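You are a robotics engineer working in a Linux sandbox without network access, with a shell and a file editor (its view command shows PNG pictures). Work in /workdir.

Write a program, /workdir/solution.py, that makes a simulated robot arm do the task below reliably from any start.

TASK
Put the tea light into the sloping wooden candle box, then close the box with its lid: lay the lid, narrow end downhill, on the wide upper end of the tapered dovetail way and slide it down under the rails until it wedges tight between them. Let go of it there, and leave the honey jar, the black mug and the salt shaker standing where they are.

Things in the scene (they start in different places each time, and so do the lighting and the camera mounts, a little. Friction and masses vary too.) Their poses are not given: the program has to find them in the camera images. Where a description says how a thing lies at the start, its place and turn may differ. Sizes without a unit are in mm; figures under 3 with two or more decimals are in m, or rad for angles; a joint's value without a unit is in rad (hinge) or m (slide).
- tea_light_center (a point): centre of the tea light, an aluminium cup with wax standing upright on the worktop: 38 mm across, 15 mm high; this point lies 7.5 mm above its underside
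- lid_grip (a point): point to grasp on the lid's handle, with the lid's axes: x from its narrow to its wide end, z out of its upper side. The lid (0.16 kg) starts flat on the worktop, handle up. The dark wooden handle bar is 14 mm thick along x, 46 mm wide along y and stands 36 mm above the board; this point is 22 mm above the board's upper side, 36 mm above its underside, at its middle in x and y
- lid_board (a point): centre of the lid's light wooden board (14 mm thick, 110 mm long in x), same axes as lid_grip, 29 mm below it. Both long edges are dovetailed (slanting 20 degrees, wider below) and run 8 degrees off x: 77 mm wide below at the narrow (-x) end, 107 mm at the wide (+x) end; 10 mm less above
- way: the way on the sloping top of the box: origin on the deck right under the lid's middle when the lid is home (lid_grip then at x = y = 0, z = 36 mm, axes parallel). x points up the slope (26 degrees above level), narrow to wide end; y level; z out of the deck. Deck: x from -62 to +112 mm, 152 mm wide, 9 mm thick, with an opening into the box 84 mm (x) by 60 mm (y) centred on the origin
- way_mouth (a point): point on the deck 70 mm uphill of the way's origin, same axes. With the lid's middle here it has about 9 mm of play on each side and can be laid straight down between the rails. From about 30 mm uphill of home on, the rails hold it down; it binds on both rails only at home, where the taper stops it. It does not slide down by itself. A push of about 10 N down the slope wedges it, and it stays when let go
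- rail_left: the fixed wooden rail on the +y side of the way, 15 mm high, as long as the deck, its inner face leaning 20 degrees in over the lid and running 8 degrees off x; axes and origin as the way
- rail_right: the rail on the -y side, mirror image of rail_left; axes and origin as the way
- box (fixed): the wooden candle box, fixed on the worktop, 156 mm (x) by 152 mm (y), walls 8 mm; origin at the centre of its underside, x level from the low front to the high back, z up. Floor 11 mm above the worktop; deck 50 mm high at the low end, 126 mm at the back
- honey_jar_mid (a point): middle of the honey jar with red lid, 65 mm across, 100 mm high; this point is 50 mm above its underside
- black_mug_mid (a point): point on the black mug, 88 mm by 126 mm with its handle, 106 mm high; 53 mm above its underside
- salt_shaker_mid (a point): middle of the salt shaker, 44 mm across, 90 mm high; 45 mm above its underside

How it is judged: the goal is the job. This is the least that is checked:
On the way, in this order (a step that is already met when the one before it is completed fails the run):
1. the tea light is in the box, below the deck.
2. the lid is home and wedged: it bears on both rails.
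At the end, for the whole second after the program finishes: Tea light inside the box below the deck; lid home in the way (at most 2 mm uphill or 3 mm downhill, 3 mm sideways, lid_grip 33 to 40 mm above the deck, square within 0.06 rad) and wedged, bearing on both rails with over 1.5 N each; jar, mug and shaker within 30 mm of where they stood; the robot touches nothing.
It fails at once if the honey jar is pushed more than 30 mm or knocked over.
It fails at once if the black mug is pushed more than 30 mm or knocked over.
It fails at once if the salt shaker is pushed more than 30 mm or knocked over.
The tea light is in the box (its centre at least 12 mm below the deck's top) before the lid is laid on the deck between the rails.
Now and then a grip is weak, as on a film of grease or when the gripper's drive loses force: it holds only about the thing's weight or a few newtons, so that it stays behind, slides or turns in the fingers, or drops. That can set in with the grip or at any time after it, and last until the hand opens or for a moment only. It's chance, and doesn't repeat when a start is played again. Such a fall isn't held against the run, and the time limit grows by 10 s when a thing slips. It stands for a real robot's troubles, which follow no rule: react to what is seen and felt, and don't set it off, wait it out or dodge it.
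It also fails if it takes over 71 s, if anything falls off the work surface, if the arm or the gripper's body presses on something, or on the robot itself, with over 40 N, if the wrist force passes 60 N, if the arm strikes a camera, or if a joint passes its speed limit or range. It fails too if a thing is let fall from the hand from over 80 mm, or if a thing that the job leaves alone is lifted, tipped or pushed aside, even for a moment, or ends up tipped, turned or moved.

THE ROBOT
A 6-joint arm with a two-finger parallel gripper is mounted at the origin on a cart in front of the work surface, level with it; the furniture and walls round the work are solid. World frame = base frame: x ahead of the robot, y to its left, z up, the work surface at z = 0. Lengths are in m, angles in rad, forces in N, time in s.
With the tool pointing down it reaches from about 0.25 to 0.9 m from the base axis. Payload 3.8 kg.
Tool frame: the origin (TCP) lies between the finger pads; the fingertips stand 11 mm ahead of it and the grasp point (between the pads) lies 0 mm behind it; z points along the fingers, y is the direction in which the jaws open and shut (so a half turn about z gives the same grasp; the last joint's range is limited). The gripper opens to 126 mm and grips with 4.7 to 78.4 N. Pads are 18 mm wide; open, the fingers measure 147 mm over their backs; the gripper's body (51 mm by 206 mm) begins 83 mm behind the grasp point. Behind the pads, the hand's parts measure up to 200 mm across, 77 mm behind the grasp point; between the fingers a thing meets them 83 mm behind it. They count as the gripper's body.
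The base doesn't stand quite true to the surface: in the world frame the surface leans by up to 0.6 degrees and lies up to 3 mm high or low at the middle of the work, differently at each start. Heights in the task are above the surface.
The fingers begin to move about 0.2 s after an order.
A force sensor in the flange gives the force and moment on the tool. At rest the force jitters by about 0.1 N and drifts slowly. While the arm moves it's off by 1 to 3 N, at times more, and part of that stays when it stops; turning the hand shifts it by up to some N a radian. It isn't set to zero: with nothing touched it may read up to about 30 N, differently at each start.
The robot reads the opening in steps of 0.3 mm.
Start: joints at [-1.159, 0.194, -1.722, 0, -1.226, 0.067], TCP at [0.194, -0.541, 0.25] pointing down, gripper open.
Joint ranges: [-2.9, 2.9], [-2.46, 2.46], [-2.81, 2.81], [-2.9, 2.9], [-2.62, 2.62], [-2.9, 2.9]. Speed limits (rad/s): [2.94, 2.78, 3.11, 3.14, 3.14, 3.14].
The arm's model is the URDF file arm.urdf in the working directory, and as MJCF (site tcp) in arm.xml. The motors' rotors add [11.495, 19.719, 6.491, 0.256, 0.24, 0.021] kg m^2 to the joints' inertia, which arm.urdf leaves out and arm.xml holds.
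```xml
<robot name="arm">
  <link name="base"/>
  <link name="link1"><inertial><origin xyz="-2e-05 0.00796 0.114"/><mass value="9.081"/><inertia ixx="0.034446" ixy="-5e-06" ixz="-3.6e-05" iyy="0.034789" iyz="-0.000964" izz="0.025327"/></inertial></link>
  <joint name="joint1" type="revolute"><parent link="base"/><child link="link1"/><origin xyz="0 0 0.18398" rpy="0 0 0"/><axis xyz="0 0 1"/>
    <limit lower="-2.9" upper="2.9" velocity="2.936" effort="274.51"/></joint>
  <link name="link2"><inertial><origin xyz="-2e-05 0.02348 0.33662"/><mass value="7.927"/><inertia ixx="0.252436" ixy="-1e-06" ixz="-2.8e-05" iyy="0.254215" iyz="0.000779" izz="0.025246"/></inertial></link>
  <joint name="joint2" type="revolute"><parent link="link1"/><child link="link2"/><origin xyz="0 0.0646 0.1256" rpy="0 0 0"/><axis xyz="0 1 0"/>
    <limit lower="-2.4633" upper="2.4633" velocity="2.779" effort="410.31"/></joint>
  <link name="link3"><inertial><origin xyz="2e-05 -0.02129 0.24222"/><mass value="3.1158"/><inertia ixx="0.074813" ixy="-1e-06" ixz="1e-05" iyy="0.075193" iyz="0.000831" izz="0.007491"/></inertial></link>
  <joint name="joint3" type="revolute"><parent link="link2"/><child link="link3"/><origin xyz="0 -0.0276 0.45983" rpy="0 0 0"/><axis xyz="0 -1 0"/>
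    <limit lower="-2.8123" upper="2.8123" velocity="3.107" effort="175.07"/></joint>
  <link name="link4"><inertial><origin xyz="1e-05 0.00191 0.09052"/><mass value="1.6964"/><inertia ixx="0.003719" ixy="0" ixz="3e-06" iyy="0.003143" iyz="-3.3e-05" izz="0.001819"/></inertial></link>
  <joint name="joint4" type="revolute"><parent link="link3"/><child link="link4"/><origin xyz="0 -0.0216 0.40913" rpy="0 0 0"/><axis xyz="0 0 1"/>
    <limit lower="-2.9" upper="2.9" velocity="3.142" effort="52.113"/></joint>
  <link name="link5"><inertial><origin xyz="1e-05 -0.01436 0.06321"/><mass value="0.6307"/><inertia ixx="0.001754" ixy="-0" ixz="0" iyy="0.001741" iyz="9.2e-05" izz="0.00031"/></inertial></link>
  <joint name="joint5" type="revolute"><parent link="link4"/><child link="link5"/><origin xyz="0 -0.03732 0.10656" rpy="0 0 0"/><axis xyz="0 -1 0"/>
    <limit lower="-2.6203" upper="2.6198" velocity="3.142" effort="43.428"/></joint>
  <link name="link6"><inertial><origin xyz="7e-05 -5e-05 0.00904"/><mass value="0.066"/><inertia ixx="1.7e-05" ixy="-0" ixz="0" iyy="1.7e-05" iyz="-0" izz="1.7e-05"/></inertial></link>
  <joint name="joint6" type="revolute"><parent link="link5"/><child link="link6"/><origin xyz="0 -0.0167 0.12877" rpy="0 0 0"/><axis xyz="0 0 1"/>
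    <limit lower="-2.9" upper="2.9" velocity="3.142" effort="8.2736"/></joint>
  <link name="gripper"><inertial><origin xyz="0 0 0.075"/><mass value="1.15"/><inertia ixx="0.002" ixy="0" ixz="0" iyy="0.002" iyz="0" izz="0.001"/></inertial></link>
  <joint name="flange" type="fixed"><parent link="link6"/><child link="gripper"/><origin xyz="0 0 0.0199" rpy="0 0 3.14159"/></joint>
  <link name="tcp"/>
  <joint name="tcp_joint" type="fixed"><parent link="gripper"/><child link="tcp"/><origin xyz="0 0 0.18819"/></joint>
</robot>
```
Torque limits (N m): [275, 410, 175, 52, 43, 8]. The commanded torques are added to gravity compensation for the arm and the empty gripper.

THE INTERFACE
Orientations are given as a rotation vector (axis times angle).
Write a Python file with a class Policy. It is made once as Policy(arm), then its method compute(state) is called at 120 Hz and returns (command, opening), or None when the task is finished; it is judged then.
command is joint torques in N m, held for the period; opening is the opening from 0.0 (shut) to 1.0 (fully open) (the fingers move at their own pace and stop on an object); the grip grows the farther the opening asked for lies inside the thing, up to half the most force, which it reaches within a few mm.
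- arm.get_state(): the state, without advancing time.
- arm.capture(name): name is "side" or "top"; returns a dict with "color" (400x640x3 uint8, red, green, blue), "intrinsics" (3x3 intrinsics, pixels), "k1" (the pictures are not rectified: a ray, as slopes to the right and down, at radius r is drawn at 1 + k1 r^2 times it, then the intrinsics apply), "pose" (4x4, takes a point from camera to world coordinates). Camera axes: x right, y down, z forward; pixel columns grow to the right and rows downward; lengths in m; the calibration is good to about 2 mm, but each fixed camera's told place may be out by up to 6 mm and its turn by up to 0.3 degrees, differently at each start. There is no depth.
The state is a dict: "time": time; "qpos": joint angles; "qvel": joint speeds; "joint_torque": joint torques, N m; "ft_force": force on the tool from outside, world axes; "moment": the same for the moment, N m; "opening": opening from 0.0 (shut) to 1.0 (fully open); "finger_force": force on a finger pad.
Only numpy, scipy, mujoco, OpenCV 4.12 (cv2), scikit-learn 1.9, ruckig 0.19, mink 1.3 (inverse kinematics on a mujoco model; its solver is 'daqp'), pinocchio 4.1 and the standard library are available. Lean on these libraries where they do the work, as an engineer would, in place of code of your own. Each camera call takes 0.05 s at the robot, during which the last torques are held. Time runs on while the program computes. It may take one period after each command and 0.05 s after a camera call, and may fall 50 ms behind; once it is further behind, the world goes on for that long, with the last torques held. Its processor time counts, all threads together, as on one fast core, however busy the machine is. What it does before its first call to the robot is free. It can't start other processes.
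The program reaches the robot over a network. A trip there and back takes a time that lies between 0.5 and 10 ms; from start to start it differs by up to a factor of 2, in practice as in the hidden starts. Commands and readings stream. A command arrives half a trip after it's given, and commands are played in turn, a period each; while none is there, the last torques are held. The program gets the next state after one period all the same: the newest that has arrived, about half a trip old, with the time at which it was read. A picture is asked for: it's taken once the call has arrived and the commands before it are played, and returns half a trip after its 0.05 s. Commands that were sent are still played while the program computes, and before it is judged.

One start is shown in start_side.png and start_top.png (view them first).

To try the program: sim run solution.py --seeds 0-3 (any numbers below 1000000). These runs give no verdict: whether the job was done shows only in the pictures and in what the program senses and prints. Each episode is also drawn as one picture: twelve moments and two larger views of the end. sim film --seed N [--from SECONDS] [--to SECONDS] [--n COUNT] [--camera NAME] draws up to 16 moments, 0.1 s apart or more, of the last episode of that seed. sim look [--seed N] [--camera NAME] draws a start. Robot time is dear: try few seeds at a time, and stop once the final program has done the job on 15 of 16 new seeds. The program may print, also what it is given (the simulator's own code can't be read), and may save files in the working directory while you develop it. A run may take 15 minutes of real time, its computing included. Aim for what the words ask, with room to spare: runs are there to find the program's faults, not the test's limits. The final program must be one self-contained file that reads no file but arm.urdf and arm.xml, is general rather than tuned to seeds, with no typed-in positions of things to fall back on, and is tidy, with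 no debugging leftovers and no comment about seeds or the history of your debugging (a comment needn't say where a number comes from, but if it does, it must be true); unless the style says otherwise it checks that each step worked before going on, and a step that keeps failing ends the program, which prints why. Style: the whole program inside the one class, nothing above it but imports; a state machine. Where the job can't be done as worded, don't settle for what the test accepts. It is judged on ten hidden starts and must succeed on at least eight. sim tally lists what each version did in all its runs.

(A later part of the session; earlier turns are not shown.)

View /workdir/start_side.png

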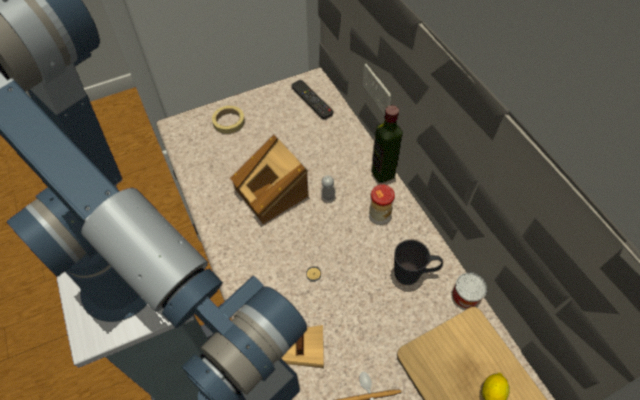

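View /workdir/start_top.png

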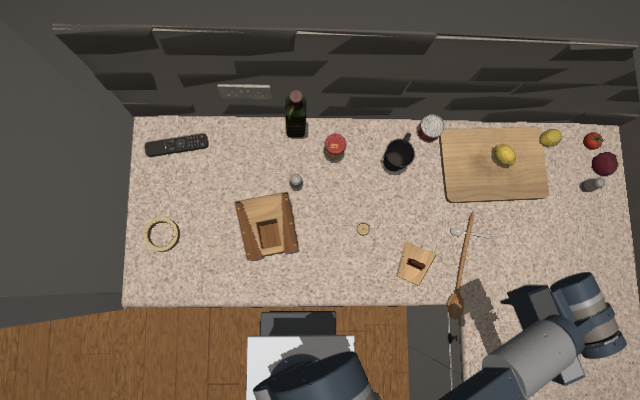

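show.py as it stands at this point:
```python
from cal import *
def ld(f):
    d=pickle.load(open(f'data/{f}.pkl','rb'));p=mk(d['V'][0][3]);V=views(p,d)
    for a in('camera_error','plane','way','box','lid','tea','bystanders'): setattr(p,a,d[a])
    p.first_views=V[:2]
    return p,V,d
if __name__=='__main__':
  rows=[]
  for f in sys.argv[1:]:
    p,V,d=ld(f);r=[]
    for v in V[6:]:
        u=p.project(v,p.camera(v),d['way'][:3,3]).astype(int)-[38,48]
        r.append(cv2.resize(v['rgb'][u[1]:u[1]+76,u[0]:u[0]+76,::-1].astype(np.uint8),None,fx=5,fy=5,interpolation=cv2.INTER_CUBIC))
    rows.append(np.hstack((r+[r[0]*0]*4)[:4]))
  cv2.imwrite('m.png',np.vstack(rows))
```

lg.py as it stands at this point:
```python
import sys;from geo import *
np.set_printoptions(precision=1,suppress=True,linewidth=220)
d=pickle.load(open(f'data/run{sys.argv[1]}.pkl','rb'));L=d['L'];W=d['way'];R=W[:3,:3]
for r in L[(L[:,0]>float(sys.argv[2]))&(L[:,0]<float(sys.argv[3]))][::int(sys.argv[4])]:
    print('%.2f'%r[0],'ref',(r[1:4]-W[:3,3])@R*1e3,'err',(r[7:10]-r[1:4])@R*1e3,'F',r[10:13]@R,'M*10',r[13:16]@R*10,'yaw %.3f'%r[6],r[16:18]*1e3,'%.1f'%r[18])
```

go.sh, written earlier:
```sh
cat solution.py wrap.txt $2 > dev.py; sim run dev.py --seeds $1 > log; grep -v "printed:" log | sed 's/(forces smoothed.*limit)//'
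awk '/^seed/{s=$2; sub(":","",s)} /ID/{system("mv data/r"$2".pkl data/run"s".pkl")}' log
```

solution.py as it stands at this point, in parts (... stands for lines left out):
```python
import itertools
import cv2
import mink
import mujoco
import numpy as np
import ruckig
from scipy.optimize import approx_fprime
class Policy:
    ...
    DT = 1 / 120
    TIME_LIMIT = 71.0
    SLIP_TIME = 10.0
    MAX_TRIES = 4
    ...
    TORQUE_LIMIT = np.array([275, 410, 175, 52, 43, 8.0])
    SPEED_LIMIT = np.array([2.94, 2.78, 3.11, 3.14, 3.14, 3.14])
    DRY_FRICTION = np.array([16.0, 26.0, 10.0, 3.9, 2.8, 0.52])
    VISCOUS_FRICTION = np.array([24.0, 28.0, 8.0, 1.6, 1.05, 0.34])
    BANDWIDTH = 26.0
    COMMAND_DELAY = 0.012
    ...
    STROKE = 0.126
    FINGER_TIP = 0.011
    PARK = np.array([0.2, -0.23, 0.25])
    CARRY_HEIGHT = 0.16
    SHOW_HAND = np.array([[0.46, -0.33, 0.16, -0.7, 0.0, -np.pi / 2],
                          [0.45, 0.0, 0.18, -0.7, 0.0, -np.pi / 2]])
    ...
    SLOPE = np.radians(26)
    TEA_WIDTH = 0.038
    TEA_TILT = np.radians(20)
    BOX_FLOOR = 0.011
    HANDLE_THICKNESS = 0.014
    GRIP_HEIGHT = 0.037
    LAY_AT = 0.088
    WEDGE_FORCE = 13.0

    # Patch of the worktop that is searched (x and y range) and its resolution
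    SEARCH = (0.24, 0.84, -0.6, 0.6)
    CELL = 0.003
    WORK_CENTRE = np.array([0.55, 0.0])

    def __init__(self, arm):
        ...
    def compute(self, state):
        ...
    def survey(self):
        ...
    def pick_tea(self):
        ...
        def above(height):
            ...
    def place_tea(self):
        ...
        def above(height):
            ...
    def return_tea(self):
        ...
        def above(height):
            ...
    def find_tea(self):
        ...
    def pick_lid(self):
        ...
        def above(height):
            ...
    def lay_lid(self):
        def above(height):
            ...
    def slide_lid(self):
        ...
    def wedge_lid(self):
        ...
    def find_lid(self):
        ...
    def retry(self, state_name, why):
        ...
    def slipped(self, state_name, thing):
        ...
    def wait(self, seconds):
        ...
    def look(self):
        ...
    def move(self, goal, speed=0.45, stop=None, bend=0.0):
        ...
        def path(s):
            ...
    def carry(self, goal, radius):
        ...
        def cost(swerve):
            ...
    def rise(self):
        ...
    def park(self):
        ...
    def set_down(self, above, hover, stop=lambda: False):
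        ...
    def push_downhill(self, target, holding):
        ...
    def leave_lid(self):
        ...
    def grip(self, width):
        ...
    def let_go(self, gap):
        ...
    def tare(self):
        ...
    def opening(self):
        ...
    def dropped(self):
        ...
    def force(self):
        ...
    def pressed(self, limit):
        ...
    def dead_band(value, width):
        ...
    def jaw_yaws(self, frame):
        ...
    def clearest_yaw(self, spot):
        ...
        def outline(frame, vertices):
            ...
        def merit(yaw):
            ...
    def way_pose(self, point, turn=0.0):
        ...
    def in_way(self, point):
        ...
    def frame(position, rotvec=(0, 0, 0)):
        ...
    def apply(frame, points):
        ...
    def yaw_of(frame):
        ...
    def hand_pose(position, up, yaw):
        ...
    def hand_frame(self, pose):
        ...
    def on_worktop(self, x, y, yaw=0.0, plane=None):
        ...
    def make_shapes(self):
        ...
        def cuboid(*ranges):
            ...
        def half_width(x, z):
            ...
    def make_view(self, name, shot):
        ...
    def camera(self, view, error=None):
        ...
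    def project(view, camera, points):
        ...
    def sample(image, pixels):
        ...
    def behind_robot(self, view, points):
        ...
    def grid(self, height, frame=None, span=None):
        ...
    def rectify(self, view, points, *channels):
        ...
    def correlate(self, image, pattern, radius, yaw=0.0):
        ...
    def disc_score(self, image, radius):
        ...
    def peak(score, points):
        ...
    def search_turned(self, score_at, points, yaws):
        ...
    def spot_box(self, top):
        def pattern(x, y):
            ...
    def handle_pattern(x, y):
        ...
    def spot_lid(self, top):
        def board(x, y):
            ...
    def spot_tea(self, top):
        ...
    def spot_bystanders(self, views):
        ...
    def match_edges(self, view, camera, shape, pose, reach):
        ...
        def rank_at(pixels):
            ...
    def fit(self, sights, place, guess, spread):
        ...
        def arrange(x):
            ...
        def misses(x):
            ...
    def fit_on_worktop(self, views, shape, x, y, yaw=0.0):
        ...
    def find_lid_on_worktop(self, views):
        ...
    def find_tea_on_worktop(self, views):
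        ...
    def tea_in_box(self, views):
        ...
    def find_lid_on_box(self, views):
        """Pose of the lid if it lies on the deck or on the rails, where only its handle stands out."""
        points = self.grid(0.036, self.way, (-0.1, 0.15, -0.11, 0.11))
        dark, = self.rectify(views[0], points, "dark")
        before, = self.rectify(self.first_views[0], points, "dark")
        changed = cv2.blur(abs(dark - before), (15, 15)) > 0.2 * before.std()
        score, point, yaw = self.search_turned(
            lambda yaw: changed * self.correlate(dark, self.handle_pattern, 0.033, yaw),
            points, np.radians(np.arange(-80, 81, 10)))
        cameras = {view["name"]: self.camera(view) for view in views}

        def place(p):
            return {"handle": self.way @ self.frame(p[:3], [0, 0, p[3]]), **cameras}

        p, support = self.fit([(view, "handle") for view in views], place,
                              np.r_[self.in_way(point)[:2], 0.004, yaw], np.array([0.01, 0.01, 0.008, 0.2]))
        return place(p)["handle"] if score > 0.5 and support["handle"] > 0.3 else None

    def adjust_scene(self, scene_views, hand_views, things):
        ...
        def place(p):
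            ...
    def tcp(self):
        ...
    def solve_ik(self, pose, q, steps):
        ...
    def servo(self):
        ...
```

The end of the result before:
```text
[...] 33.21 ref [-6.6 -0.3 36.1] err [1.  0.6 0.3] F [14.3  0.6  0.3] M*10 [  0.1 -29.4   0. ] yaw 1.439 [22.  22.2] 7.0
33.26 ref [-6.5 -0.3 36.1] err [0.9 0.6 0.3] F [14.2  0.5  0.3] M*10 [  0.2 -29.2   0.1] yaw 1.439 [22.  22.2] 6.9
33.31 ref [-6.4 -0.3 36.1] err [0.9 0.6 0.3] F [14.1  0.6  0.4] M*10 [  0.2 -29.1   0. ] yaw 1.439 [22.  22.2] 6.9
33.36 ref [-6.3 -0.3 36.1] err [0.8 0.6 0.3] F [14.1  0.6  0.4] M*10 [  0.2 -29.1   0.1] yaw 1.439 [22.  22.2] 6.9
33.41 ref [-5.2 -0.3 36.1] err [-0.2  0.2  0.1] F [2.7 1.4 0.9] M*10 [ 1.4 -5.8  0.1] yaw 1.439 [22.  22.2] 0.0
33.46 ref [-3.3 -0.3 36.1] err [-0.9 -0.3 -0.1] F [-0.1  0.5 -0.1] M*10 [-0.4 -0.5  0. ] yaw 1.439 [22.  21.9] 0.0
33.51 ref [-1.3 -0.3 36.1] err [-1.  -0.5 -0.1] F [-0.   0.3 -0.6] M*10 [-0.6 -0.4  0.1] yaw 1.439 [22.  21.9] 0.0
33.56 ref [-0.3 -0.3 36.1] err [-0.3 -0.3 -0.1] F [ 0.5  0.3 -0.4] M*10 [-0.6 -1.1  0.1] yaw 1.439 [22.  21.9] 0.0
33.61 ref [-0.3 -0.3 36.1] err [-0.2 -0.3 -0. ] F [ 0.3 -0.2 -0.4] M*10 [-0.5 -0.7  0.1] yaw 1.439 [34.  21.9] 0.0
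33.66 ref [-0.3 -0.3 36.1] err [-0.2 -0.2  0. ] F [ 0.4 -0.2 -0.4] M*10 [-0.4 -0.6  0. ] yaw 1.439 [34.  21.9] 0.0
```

```bash
cd /workdir; sed -i 's/score > 0.5 and support\["handle"\] > 0.3/score > 0.7 and support["handle"] > 0.55/; s/WEDGE_FORCE = 13.0/WEDGE_FORCE = 14.0/' solution.py
cat > drop.txt <<'E'
B2=Policy
class Policy(B2):
    TEA=(.3,2.6);LID=(.2,2.8)
    def __init__(s,arm):
        super().__init__(arm);g=np.random.default_rng(int(abs(s.state['ft_force'][0])*1e6));s.when={'place_tea':g.uniform(*s.TEA),'lay_lid':g.uniform(*s.LID)};s.until=0
    def compute(s,st):
        r=super().compute(st)
        if r is None: return r
        t0,n=s.names[-1]
        if n in s.when and st['time']-t0>s.when[n]-.2:
            print(' FORCED DROP',n,'%.2f'%s.when.pop(n),'at %.1f'%st['time'],s.in_way(s.pose[:3])*1e3);s.until=st['time']+.15
        return r[0],(s.held_width+.002)/s.STROKE if st['time']<s.until else r[1]
E
bash go.sh 20-25 drop.txt
```

```text
seed 20: ran (35.23 s, 0.24 s of it while the program computed)
  peaks : {'wrist_N': 47.58, 'joint_speed': 0.61}
    KEY 32566039 support {'hand': 0.99, 'box': 0.81, 'lid': 0.77, 'tea': 0.72} cam [-2.2 -0.6  1.9  0.2 -3.1 -0.1] [-2.2 -0.4 -3.9  2.1 -1.   3.3] plane [-1.3  1.4 -1. ]
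     touch pick_tea 3.0 [-3.   2.6 10.4]
     grip 36.3 ff 39.2
     FORCED DROP place_tea 2.11 at 11.2 [10.5  0.  99.5]
     touch place_tea None [-2.3  0.2 -1.2]
    12.3 s: the tea light slipped from the fingers; trying again.
     grip 13.8 ff 39.2
     FORCED DROP lay_lid 2.75 at 21.7 [88.  -0.  62.4]
     touch lay_lid 6.1 [-7.1 -2.   9.7]
    23.2 s: the lid did not come to lie flat on the deck; trying again.
     lid seen [ 0.8 -0.2  2.9] [  0.    0.  -10.5]
     grip 13.8 ff 39.2
     push True [ 0.8 -0.1 40.4] F [  4.7   0.4 -42.5] turn -10.5 op 13.8
     push True [-4.6 -0.4 40.6] F [15.3 -2.2 -0.9] turn 1.3 op 22.2
     lid seen [ 1.  -0.2  3.1] [ -0.    0.  -10.4]
    Done: the tea light is in the box and the lid is wedged home.
    survey@0.0 pick_tea@3.9 place_tea@9.3 find_tea@12.3 pick_lid@14.5 lay_lid@19.1 find_lid@23.2 pick_lid@25.1 wedge_lid@29.1 find_lid@31.9 done@33.8 fr [1. 1. 1. 1. 1. 1.]
seed 21: ran (34.53 s, 0.29 s of it while the program computed)
  peaks : {'wrist_N': 17.89, 'joint_speed': 0.6}
    KEY 33911150 support {'hand': 0.98, 'box': 0.68, 'lid': 0.57, 'tea': 0.94} cam [ 2.7  2.5  2.3 -2.   1.7 -1.1] [ 3.5 -2.8 -5.2  3.3  1.7 -0.2] plane [-0.9  0.8  0.9]
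     touch pick_tea 4.1 [-1.2  1.4  8. ]
     grip 35.7 ff 39.0
     FORCED DROP place_tea 2.44 at 11.2 [ 9.5 -0.  90.3]
     touch place_tea None [-0.5  1.2 -0.7]
    11.9 s: the tea light slipped from the fingers; trying again.
     grip 13.8 ff 39.1
     FORCED DROP lay_lid 2.79 at 21.3 [77.6 -6.  97.1]
     touch lay_lid None [-1.4 -1.2 -2.3]
    21.9 s: the lid slipped from the fingers; trying again.
     lid seen [ 1.3 -1.1  3.6] [-0.  -0.  22.8]
     grip 13.8 ff 39.1
     push True [ 1.1 -1.3 40.8] F [ 2.7  4.5 -3.2] turn 0.0 op 13.8
     push True [-5.3 -1.1 40.5] F [15.8 -1.1 -1.4] turn -0.2 op 22.2
     lid seen [ 1.7 -1.3  3.9] [ 0. -0. 13.]
    Done: the tea light is in the box and the lid is wedged home.
    survey@0.0 pick_tea@3.8 place_tea@8.9 find_tea@11.9 pick_lid@14.3 lay_lid@18.8 find_lid@21.9 pick_lid@23.8 wedge_lid@28.3 find_lid@31.1 done@33.1 fr [1. 1. 1. 1. 1. 1.]
seed 22: ran (57.87 s, 0.3 s of it while the program computed)
  peaks : {'wrist_N': 16.64, 'joint_speed': 0.6}
    KEY 33564521 support {'hand': 0.95, 'box': 0.71, 'lid': 0.76, 'tea': 1.0} cam [-1.1 -0.7  2.2  0.5 -0.7 -1.6] [ 1.3 -0.2 -2.1  1.2  1.3 -0.2] plane [-0.4 -1.   1.8]
     touch pick_tea 0.6 [-1.2  1.7  8.5]
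     grip 36.3 ff 39.2
     FORCED DROP place_tea 0.35 at 9.8 [ -49.7 -462.8  128.6]
    10.4 s: the tea light slipped from the fingers; trying again.
     touch pick_tea 0.3 [-1.2  0.7 11.2]
     grip 36.0 ff 39.1
    16.5 s: the tea light slipped from the fingers; trying again.
     touch pick_tea 0.3 [-0.8  1.4 11.4]
     grip 35.7 ff 39.0
     touch place_tea -1.6 [-2.7 -0.1  5.9]
     grip 13.8 ff 39.2
     FORCED DROP lay_lid 0.27 at 38.5 [  62.9 -287.5  103.2]
    39.1 s: the lid slipped from the fingers; trying again.
     grip 13.8 ff 39.2
     touch lay_lid -0.5 [-3.9  0.9  5.5]
     push True [ 4.1  0.8 37. ] F [2.2 1.6 3.3] turn 2.7 op 13.8
     push True [-5.8  0.7 37. ] F [14.9  1.6  4. ] turn -1.1 op 22.2
     lid seen [ 1.7 -0.9  2.9] [ 0.  -0.  29.3]
    Done: the tea light is in the box and the lid is wedged home.
    survey@0.0 pick_tea@3.9 place_tea@9.6 find_tea@10.4 pick_tea@11.7 find_tea@16.5 pick_tea@18.4 place_tea@23.8 find_tea@31.5 pick_lid@33.7 lay_lid@38.4 find_lid@39.1 pick_lid@40.6 lay_lid@45.4 slide_lid@49.1 wedge_lid@51.4 find_lid@54.5 done@56.5 fr [1.  1.  1.1 1.  1.  1. ]
seed 23: ran (41.17 s, 0.28 s of it while the program computed)
  peaks : {'wrist_N': 18.51, 'joint_speed': 0.6}
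    KEY 30591697 support {'hand': 0.97, 'box': 0.76, 'lid': 0.76, 'tea': 0.78} cam [-1.3  0.2 -0.1 -0.6 -1.5 -2.4] [ 1.1 -1.2 -3.9  1.7  1.8  1.9] plane [0.3 0.7 0.8]
     touch pick_tea 2.4 [-2.2 -1.5 10.2]
     grip 36.0 ff 39.1
     FORCED DROP place_tea 2.08 at 10.8 [ 4.2  0.  39.8]
     touch place_tea 82.5 [-0.1  0.2 -0.4]
    11.6 s: the tea light slipped from the fingers; trying again.
     grip 13.8 ff 39.2
     FORCED DROP lay_lid 2.49 at 20.6 [88.  -0.  65.8]
     touch lay_lid 25.6 [ 1.2  0.1 -1. ]
    21.1 s: the lid slipped from the fingers; trying again.
     lid seen [ 1.5 -1.2  3.8] [ 0.  -0.  29.7]
     grip 13.8 ff 39.0
    28.6 s: the lid slipped from the fingers; trying again.
     lid seen [ 1.7 -1.2  3.8] [ 0.   0.  26.2]
     grip 13.8 ff 39.1
     push True [ 0.9 -1.4 40.8] F [ 0.7  2.6 -2.5] turn 0.0 op 13.8
     push True [-5.  -1.4 40.7] F [17.3 -1.3 -4.2] turn 1.5 op 22.2
     lid seen [ 1.6 -1.4  3.6] [ 0.  -0.  34.5]
    Done: the tea light is in the box and the lid is wedged home.
    survey@0.0 pick_tea@3.8 place_tea@8.9 find_tea@11.6 pick_lid@13.9 lay_lid@18.3 find_lid@21.1 pick_lid@22.9 find_lid@28.6 pick_lid@30.7 wedge_lid@35.0 find_lid@37.8 done@39.8 fr [1. 1. 1. 1. 1. 1.]
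seed 24: ran (14.12 s, 0.14 s of it while the program computed)
  peaks : {'wrist_N': 9.75, 'joint_speed': 0.6}
    KEY 31742473 support {'hand': 0.95, 'box': 0.69, 'lid': 0.97, 'tea': 1.0} cam [ 3.7 -2.3 -0.4  2.3  4.   0.3] [-0.6 -2.9 -2.7  3.2 -0.8  2.1] plane [-0.6  0.   2.7]
     touch pick_tea 1.1 [-2.4  0.9 10.1]
     grip 36.0 ff 39.2
     FORCED DROP place_tea 0.50 at 9.6 [  -2.4 -328.3  105.4]
    10.2 s: the tea light slipped from the fingers; trying again.
    11.7 s: cannot see the tea light; trying again.
    12.1 s: cannot see the tea light; trying again.
    12.4 s: cannot see the tea light; trying again.
    Giving up after 4 tries: cannot see the tea light.
    survey@0.0 pick_tea@3.8 place_tea@9.3 find_tea@10.2 failed@12.7 fr [1. 1. 1. 1. 1. 1.]
seed 25: ran (41.15 s, 0.2 s of it while the program computed)
  peaks : {'wrist_N': 14.32, 'joint_speed': 0.6}
    KEY 32005197 support {'hand': 0.99, 'box': 0.63, 'lid': 0.68, 'tea': 1.0} cam [-0.1 -2.3 -2.5  1.9 -0.3  1.8] [ 1.8  2.7 -5.3 -1.2 -0.  -0.9] plane [-0.6 -0.1  0.5]
     touch pick_tea 2.3 [-0.7  0.9  8.1]
     grip 36.3 ff 39.2
     FORCED DROP place_tea 2.48 at 11.5 [ 4.4 -0.  42.3]
     touch place_tea 90.5 [-0.  -0.2 -0.2]
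    12.3 s: the tea light slipped from the fingers; trying again.
     grip 13.8 ff 39.2
     FORCED DROP lay_lid 1.97 at 20.6 [ -9.7 -97.6 139.4]
    21.2 s: the lid slipped from the fingers; trying again.
     grip 13.8 ff 39.2
     touch lay_lid -1.1 [-1.5 -1.1  5.4]
     push True [12.   0.3 36.6] F [ 5.6 -0.1  3.8] turn 0.0 op 13.8
     push True [-4.5  0.  36.5] F [14.  -1.4 -1.2] turn -1.5 op 22.2
     lid seen [ 2.  -1.7  4.6] [ 0.  -0.  22.1]
    Done: the tea light is in the box and the lid is wedged home.
    survey@0.0 pick_tea@3.9 place_tea@9.3 find_tea@12.3 pick_lid@14.6 lay_lid@18.9 find_lid@21.2 pick_lid@23.2 lay_lid@28.7 slide_lid@32.4 wedge_lid@34.2 find_lid@37.7 done@39.8 fr [1. 1. 1. 1. 1. 1.]
seed 20 drawn, picture: /workdir/pics/film_41_20.png
seed 21 drawn, picture: /workdir/pics/film_41_21.png
seed 22 drawn, picture: /workdir/pics/film_41_22.png
seed 23 drawn, picture: /workdir/pics/film_41_23.png
seed 24 drawn, picture: /workdir/pics/film_41_24.png
seed 25 drawn, picture: /workdir/pics/film_41_25.png
6 run
```

```bash
cd /workdir; python - <<'E'
from show import *
p,V,d=ld('run24')
print(p.spot_tea(V[6]))
cv2.imwrite('m.png',np.hstack([cv2.resize(v['rgb'][100:340,200:500,::-1].astype(np.uint8),None,fx=3,fy=3,interpolation=cv2.INTER_CUBIC) for v in V[6:8]]))
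E
```

View /workdir/m.png

View /workdir/pics/film_41_25.png

```text
(np.float32(0.591301), array([0.62, 0.19, 0.01]))
```

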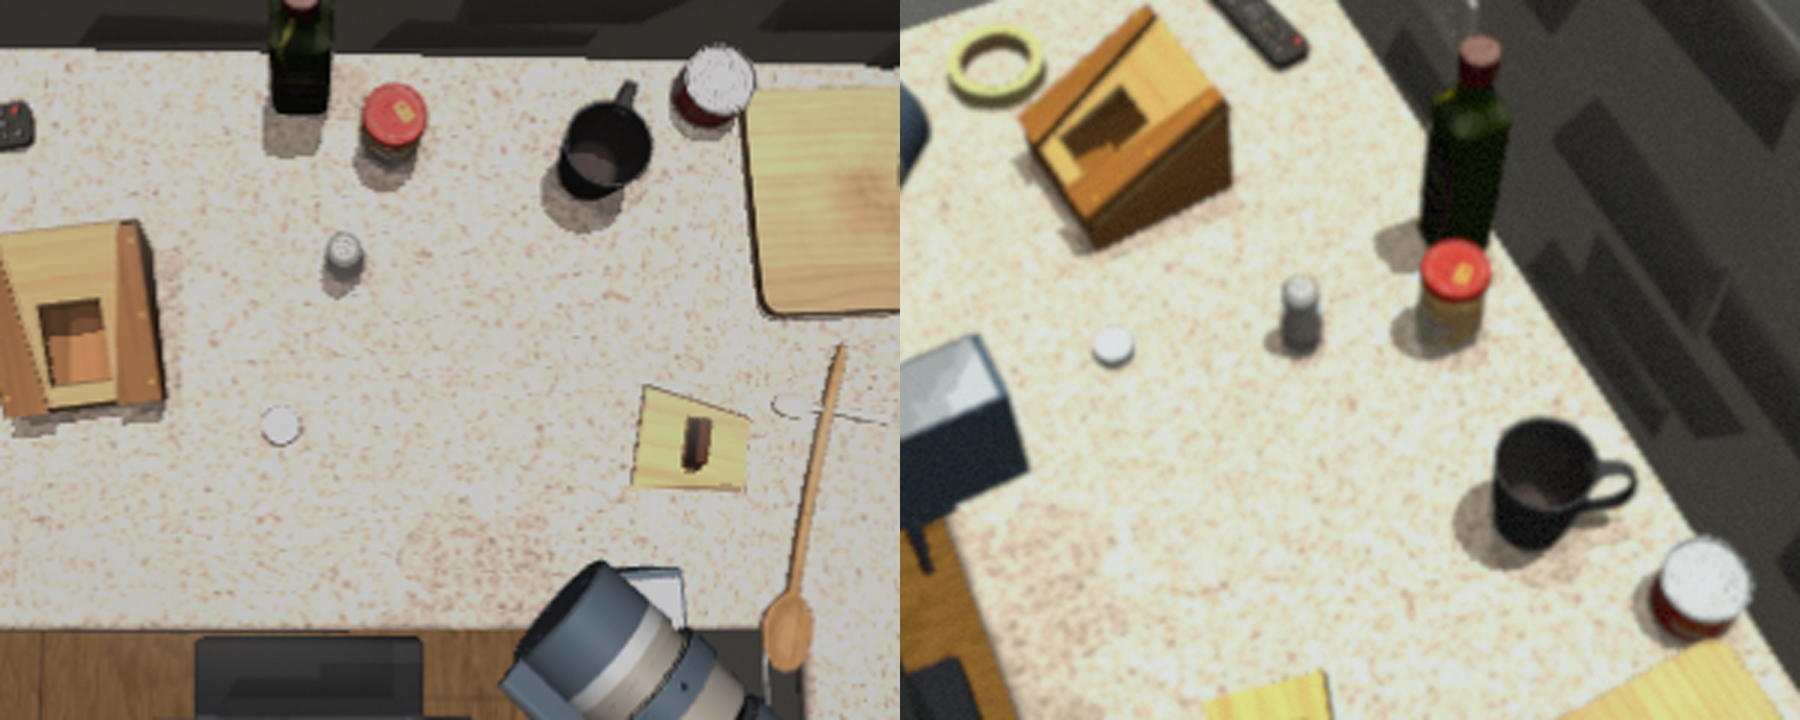

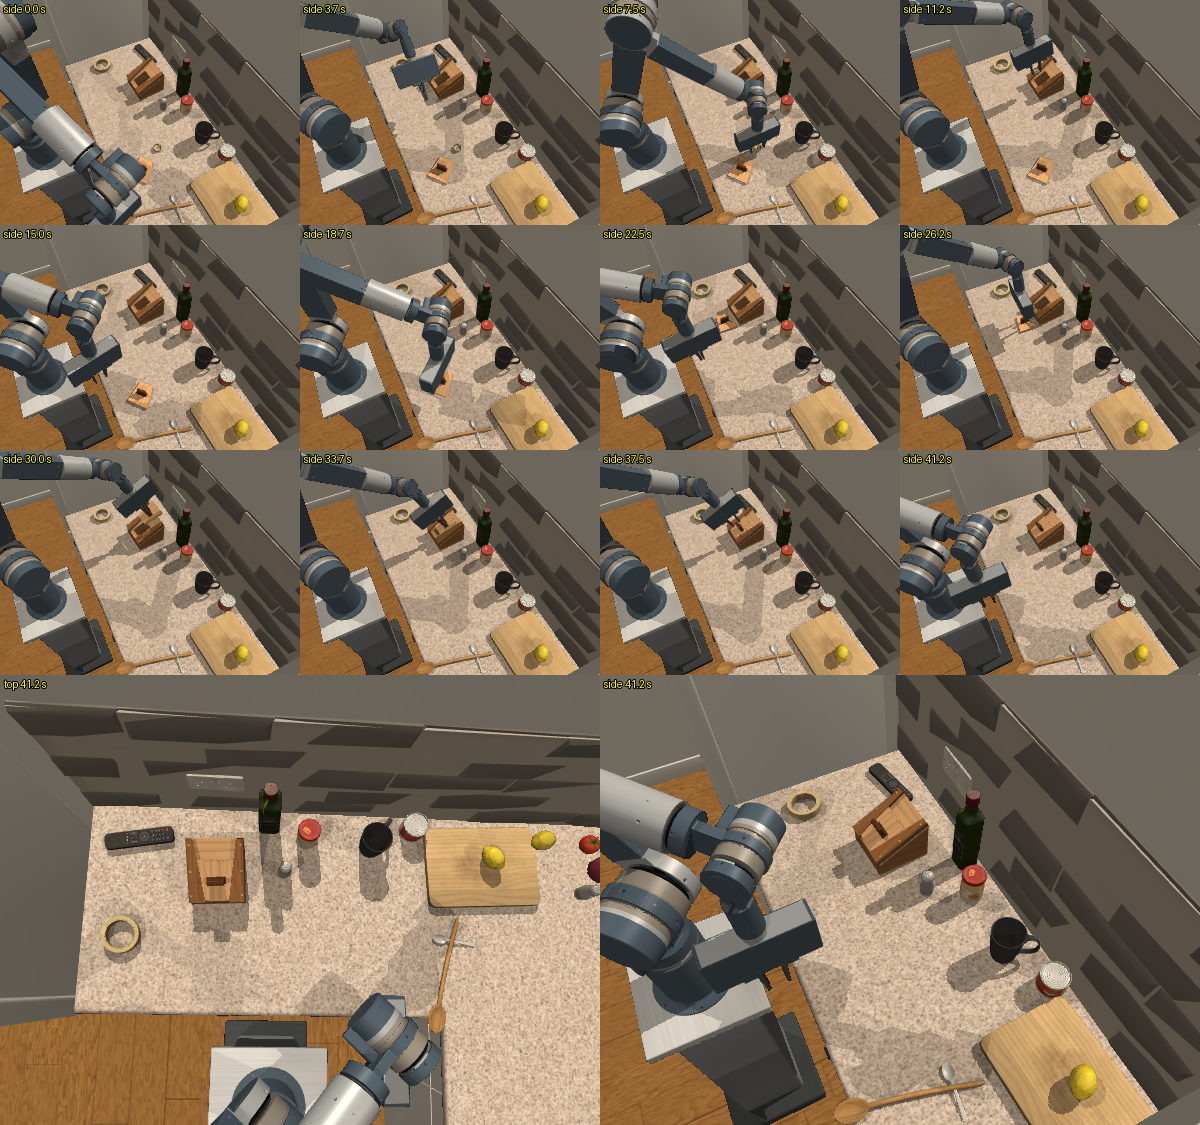

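```bash
cd /workdir; python lg.py 22 15.95 16.5 2 | cut -c1-35,60-200; echo; python lg.py 22 22.6 23.2 4| cut -c1-35,60-200; echo; python lg.py 23 26.6 28.6 8 | cut -c1-35,60-200
```

```text
15.96 ref [-136.8 -379.2   -4.9] er.4 -0.4  0.7] M*10 [-0.3  0.  -0.2] yaw -1.561 [28.  39.5] 0.0
15.97 ref [-136.8 -379.2   -4.9] er.7 -0.4  1. ] M*10 [-0.2  0.3 -0.3] yaw -1.561 [28.  36.3] 31.8
15.99 ref [-136.8 -379.2   -4.9] er.3 -0.4  1. ] M*10 [-0.1  0.2 -0.3] yaw -1.561 [28. 36.] 39.2
16.01 ref [-136.8 -379.2   -4.9] er.4 -0.3  0.9] M*10 [-0.1  0.1 -0.3] yaw -1.561 [28. 36.] 39.1
16.02 ref [-136.8 -379.2   -4.9] er.3 -0.4  0.9] M*10 [-0.1  0.1 -0.3] yaw -1.561 [28. 36.] 39.1
16.04 ref [-136.8 -379.2   -4.9] er.4 -0.4  0.7] M*10 [-0.1  0.  -0.3] yaw -1.561 [28. 36.] 39.1
16.06 ref [-136.8 -379.2   -4.9] er.3 -0.2  0.7] M*10 [-0.1  0.  -0.2] yaw -1.561 [28. 36.] 39.1
16.07 ref [-136.8 -379.2   -4.9] er.5 -0.3  0.6] M*10 [-0.1  0.  -0.3] yaw -1.561 [28. 36.] 39.1
16.09 ref [-136.8 -379.2   -4.9] er.5 -0.2  0.5] M*10 [-0.1  0.  -0.2] yaw -1.561 [28. 36.] 39.1
16.11 ref [-136.8 -379.2   -4.9] er.5 -0.2  0.5] M*10 [-0.1  0.  -0.3] yaw -1.561 [28. 36.] 39.1
16.12 ref [-136.8 -379.2   -4.9] er.4 -0.2  0.4] M*10 [-0.1 -0.  -0.2] yaw -1.561 [28. 36.] 39.1
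16.14 ref [-136.7 -379.2   -4.9] er.4 -0.3  0.5] M*10 [-0.1 -0.  -0.3] yaw -1.561 [28. 36.] 39.1
16.16 ref [-136.7 -379.2   -4.7] er.7 -0.1  0.8] M*10 [ 0.1  0.4 -0.4] yaw -1.561 [28.  35.7] 39.3
16.18 ref [-136.5 -379.2   -4.4] er.9 -0.3  0. ] M*10 [-0.1  0.2 -0.2] yaw -1.561 [28.  35.7] 22.0
16.19 ref [-136.2 -379.2   -3.8] er.1 -0.2 -0.6] M*10 [-0.1  0.1 -0.2] yaw -1.561 [28. 36.] 12.3
16.21 ref [-135.8 -379.2   -3. ] er.1 -0.4 -1.1] M*10 [-0.1  0.  -0.1] yaw -1.561 [28.  36.3] 6.9
16.23 ref [-135.3 -379.2   -1.9] er.1 -0.3 -1.7] M*10 [ 0.1  0.2 -0.1] yaw -1.561 [28.  36.3] 4.1
16.24 ref [-134.6 -379.2   -0.4] er.1 -0.4 -2.1] M*10 [ 0.3  0.3 -0.1] yaw -1.561 [28.  36.3] 3.0
16.26 ref [-133.7 -379.2    1.4] er.9 -0.5 -1.8] M*10 [ 0.2  0.1 -0.1] yaw -1.561 [28. 36.] 2.7
16.27 ref [-132.7 -379.2    3.5] er.9 -0.6 -1.6] M*10 [ 0. -0. -0.] yaw -1.561 [28. 36.] 2.5
16.29 ref [-131.5 -379.2    5.9] er.2 -0.4 -1.6] M*10 [ 0.1  0.1 -0.1] yaw -1.561 [28.  35.7] 2.4
16.31 ref [-130.1 -379.2    8.7] er.1 -0.8 -1.7] M*10 [ 0.1  0.2 -0.1] yaw -1.561 [28.  35.4] 2.2
16.32 ref [-128.6 -379.2   11.7] er.5 -0.8 -1.6] M*10 [ 0.1 -0.1  0.1] yaw -1.561 [28.  33.4] 0.0
16.34 ref [-127.1 -379.2   15. ] er.9 -0.7 -1.5] M*10 [ 0.1  0.  -0. ] yaw -1.561 [28.  31.9] 0.0
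16.36 ref [-125.5 -379.2   18.2] er.7 -0.7 -0.9] M*10 [ 0.2  0.2 -0.1] yaw -1.561 [28.  30.7] 0.0
16.38 ref [-124.1 -379.2   21. ] er.5 -0.4  0.3] M*10 [ 0.3  0.2 -0. ] yaw -1.561 [28.  29.8] 0.0
16.39 ref [-123.  -379.2   23.3] er.2 -0.   1.3] M*10 [ 0.2 -0.1  0.1] yaw -1.561 [28.  29.3] 0.0
16.41 ref [-122.1 -379.2   25.1] er9 0.6 1.6] M*10 [ 0.2 -0.1  0. ] yaw -1.561 [28. 29.] 0.0
16.43 ref [-121.5 -379.2   26.4] er4 0.8 1.7] M*10 [ 0.3  0.3 -0.2] yaw -1.561 [28.  28.7] 0.0
16.44 ref [-121.1 -379.2   27.3] er.1  0.5  1.7] M*10 [ 0.3  0.4 -0.3] yaw -1.561 [28.  28.4] 0.0
16.46 ref [-120.9 -379.2   27.7] er.   0.5  2. ] M*10 [ 0.3  0.3 -0.2] yaw -1.561 [28.  28.4] 0.0
16.48 ref [-120.9 -379.2   27.7] er.   0.4  2.1] M*10 [ 0.2  0.2 -0.3] yaw -1.561 [28.  28.1] 0.0
16.49 ref [-120.9 -379.2   27.7] er.2  0.1  0.9] M*10 [ 0.1 -0.1 -0.2] yaw -1.561 [28.  28.1] 0.0

22.61 ref [-138.4 -378.    -4.1] er1 0.2 0.3] M*10 [ 0.  -0.1  0.1] yaw -1.561 [28.  51.2] 0.0
22.64 ref [-138.4 -378.    -4.1] er.   0.2  0.3] M*10 [-0.  -0.1  0.1] yaw -1.561 [28.  44.8] 0.0
22.68 ref [-138.4 -378.    -4.1] er2 0.4 0. ] M*10 [ 0.  -0.1  0.1] yaw -1.561 [28.  37.7] 0.0
22.71 ref [-138.4 -378.    -4.1] er5 0.2 0.2] M*10 [-0.1 -0.3  0.2] yaw -1.561 [28.  35.7] 39.0
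22.74 ref [-138.4 -378.    -4.1] er4 0.3 0.2] M*10 [ 0.  -0.1  0.1] yaw -1.561 [28.  35.7] 39.0
22.77 ref [-138.4 -378.    -4.1] er2 0.3 0. ] M*10 [ 0.  -0.   0.1] yaw -1.561 [28.  35.7] 39.0
22.81 ref [-138.4 -378.    -4.1] er1 0.5 0.2] M*10 [ 0.1 -0.   0.1] yaw -1.561 [28.  35.7] 39.0
22.84 ref [-138.4 -378.    -4.1] er1 0.4 0.3] M*10 [-0.  -0.1  0.1] yaw -1.561 [28.  35.7] 39.0
22.88 ref [-138.2 -378.    -3.8] er.4  0.5 -0.1] M*10 [0.1 0.  0. ] yaw -1.561 [28.  35.7] 39.0
22.91 ref [-137.7 -378.    -2.6] er.3  0.2 -0.5] M*10 [-0.2 -0.3  0.1] yaw -1.561 [28.  35.7] 39.0
22.94 ref [-136.6 -378.    -0.4] er.8 -0.1 -1.2] M*10 [ 0.   0.2 -0.1] yaw -1.561 [28.  35.7] 39.0
22.98 ref [-134.8 -378.     3.2] er.9 -0.2 -1.3] M*10 [-0.   0.1 -0. ] yaw -1.561 [28.  35.7] 39.0
23.01 ref [-132.4 -378.     8.1] er.4 -0.4 -1.6] M*10 [-0. -0.  0.] yaw -1.561 [28.  35.7] 39.0
23.04 ref [-129.5 -378.    14.2] er.1  0.1 -1.8] M*10 [ 0.1 -0.1  0.2] yaw -1.561 [28.  35.7] 39.0
23.07 ref [-126.1 -378.    21.1] er.3 -0.2 -1.5] M*10 [-0.  -0.   0.1] yaw -1.561 [28.  35.7] 39.0
23.11 ref [-122.4 -378.    28.5] er.1 -0.  -0.9] M*10 [-0.   0.1 -0.1] yaw -1.561 [28.  35.7] 39.0
23.14 ref [-118.8 -378.    36. ] er.5  0.1 -0.7] M*10 [-0.2  0.1 -0.1] yaw -1.561 [28.  35.7] 39.0
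23.18 ref [-115.1 -378.    43.5] er.3  0.  -0.7] M*10 [-0.  0. -0.] yaw -1.561 [28.  35.7] 39.0

26.61 ref [ 1.5 -1.2 40.8] err [-0.4 -3. ] M*10 [-0.6 -1.2 -3.3] yaw 1.514 [ 4.  13.8] 39.0
26.68 ref [ 1.5 -1.2 40.8] err [-0.5 -3.1] M*10 [-0.6 -1.2 -3.3] yaw 1.514 [ 4.  13.8] 39.0
26.74 ref [ 1.5 -1.2 40.8] err [-0.7 -0.2] M*10 [ 0.6 -0.  -4. ] yaw 1.514 [ 4.  13.8] 39.2
26.81 ref [ 1.5 -1.2 40.8] err [-0.7 -0.1] M*10 [ 0.5 -0.1 -4. ] yaw 1.514 [ 4.  13.8] 39.2
26.88 ref [ 1.5 -1.2 40.8] err [-0.7  0.1] M*10 [ 0.5 -0.1 -4. ] yaw 1.514 [ 4.  13.8] 39.2
26.94 ref [ 1.5 -1.2 41.2] err [-0.1 -3.1] M*10 [-0.2  1.1 -0.1] yaw 1.514 [ 4.  13.8] 39.2
27.01 ref [ 1.5 -1.2 42. ] err [-0.3 -3.5] M*10 [-0.6 -1.1  0.1] yaw 1.514 [ 4.  13.8] 39.2
27.07 ref [ 1.5 -1.2 42.8] err [-0.4 -3.4] M*10 [-0.6  0.2  0.3] yaw 1.514 [ 4.  13.8] 39.2
27.14 ref [ 1.5 -1.2 43.6] err [-0.1 -2.8] M*10 [-0.6  1.   0.5] yaw 1.514 [ 4.  13.8] 39.2
27.21 ref [ 1.5 -1.2 44.4] err [-0.3 -3.1] M*10 [-0.6  1.6  1. ] yaw 1.514 [ 4.  13.8] 39.2
27.27 ref [ 1.5 -1.2 45.2] err [-0.2 -3.6] M*10 [-0.7  2.1  1.3] yaw 1.514 [ 4.  13.8] 39.2
27.34 ref [ 1.5 -1.2 46. ] err [-0.3 -3.7] M*10 [-0.7  1.8  1.5] yaw 1.514 [ 4.  13.8] 39.2
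27.41 ref [ 1.5 -1.2 46.8] err [-0.4 -3.7] M*10 [-0.7  1.8  2. ] yaw 1.514 [ 4.  13.8] 39.2
27.48 ref [ 1.5 -1.2 47.6] err [-0.2 -3.9] M*10 [-0.6  1.9  1.7] yaw 1.514 [ 4.  13.8] 39.2
27.54 ref [ 1.5 -1.2 48.4] err [-0.2 -3.9] M*10 [-0.6  2.3  1.5] yaw 1.514 [ 4.  13.8] 39.2
27.61 ref [ 1.5 -1.2 49.2] err [-0.1 -4. ] M*10 [-0.6  2.7  1.4] yaw 1.514 [ 4.  13.8] 39.2
27.68 ref [ 1.5 -1.2 50. ] err [ 0.4 -3.5] M*10 [-0.6  2.7  1.5] yaw 1.514 [ 4.  13.8] 39.2
27.74 ref [ 1.5 -1.2 50.8] err [ 0.1 -3.2] M*10 [-0.7  2.7  1.4] yaw 1.514 [ 4.  13.8] 39.2
27.81 ref [ 1.5 -1.2 51.6] err [ 0.2 -3.1] M*10 [-0.6  2.8  1.5] yaw 1.514 [ 4.  13.8] 39.2
27.88 ref [ 1.5 -1.2 52.4] err [ 0.4 -3.9] M*10 [-0.6  2.6  1.8] yaw 1.514 [ 4.  13.5] 39.2
27.94 ref [ 1.5 -1.2 53.2] err [ 0.3 -3.8] M*10 [-0.6  2.3  1.8] yaw 1.514 [ 4.  13.5] 39.2
28.01 ref [ 1.5 -1.2 54. ] err [ 0.6 -4.1] M*10 [-0.6  2.1  2.1] yaw 1.514 [ 4.  13.5] 39.2
28.07 ref [ 1.5 -1.2 54.8] err [ 0.8 -4. ] M*10 [-0.5  1.6  2.2] yaw 1.514 [ 4.  13.5] 39.2
28.14 ref [ 1.5 -1.2 55.6] err [ 0.5 -4.1] M*10 [-0.7  1.2  2.2] yaw 1.514 [ 4.  13.5] 39.2
28.21 ref [ 1.5 -1.2 56.4] err [ 0.7 -4.4] M*10 [-0.5  1.   2.3] yaw 1.514 [ 4.  13.5] 39.2
28.27 ref [ 1.5 -1.2 56.8] err [0.33.3] M*10 [-1.   1.4  2.4] yaw 1.514 [ 4.  13.2] 39.2
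28.34 ref [ 1.5 -1.2 57.3] err [ 0.4 -4.5] M*10 [-0.5  0.5  2.4] yaw 1.514 [ 4.  13.2] 39.2
28.41 ref [ 1.5 -1.2 61. ] err [ 0.7 -5.9] M*10 [-0.2 -0.1  2.6] yaw 1.514 [ 4.  12.9] 39.2
28.48 ref [ 1.5 -1.2 70.1] err [ 0.3 -1.7] M*10 [-0.6  0.1  3.9] yaw 1.514 [4. 7.] 0.0
28.54 ref [ 1.5 -1.2 76.6] err [ 0.7  1.1] M*10 [-0.5 -0.3  3.8] yaw 1.514 [4.  4.7] 0.0
```

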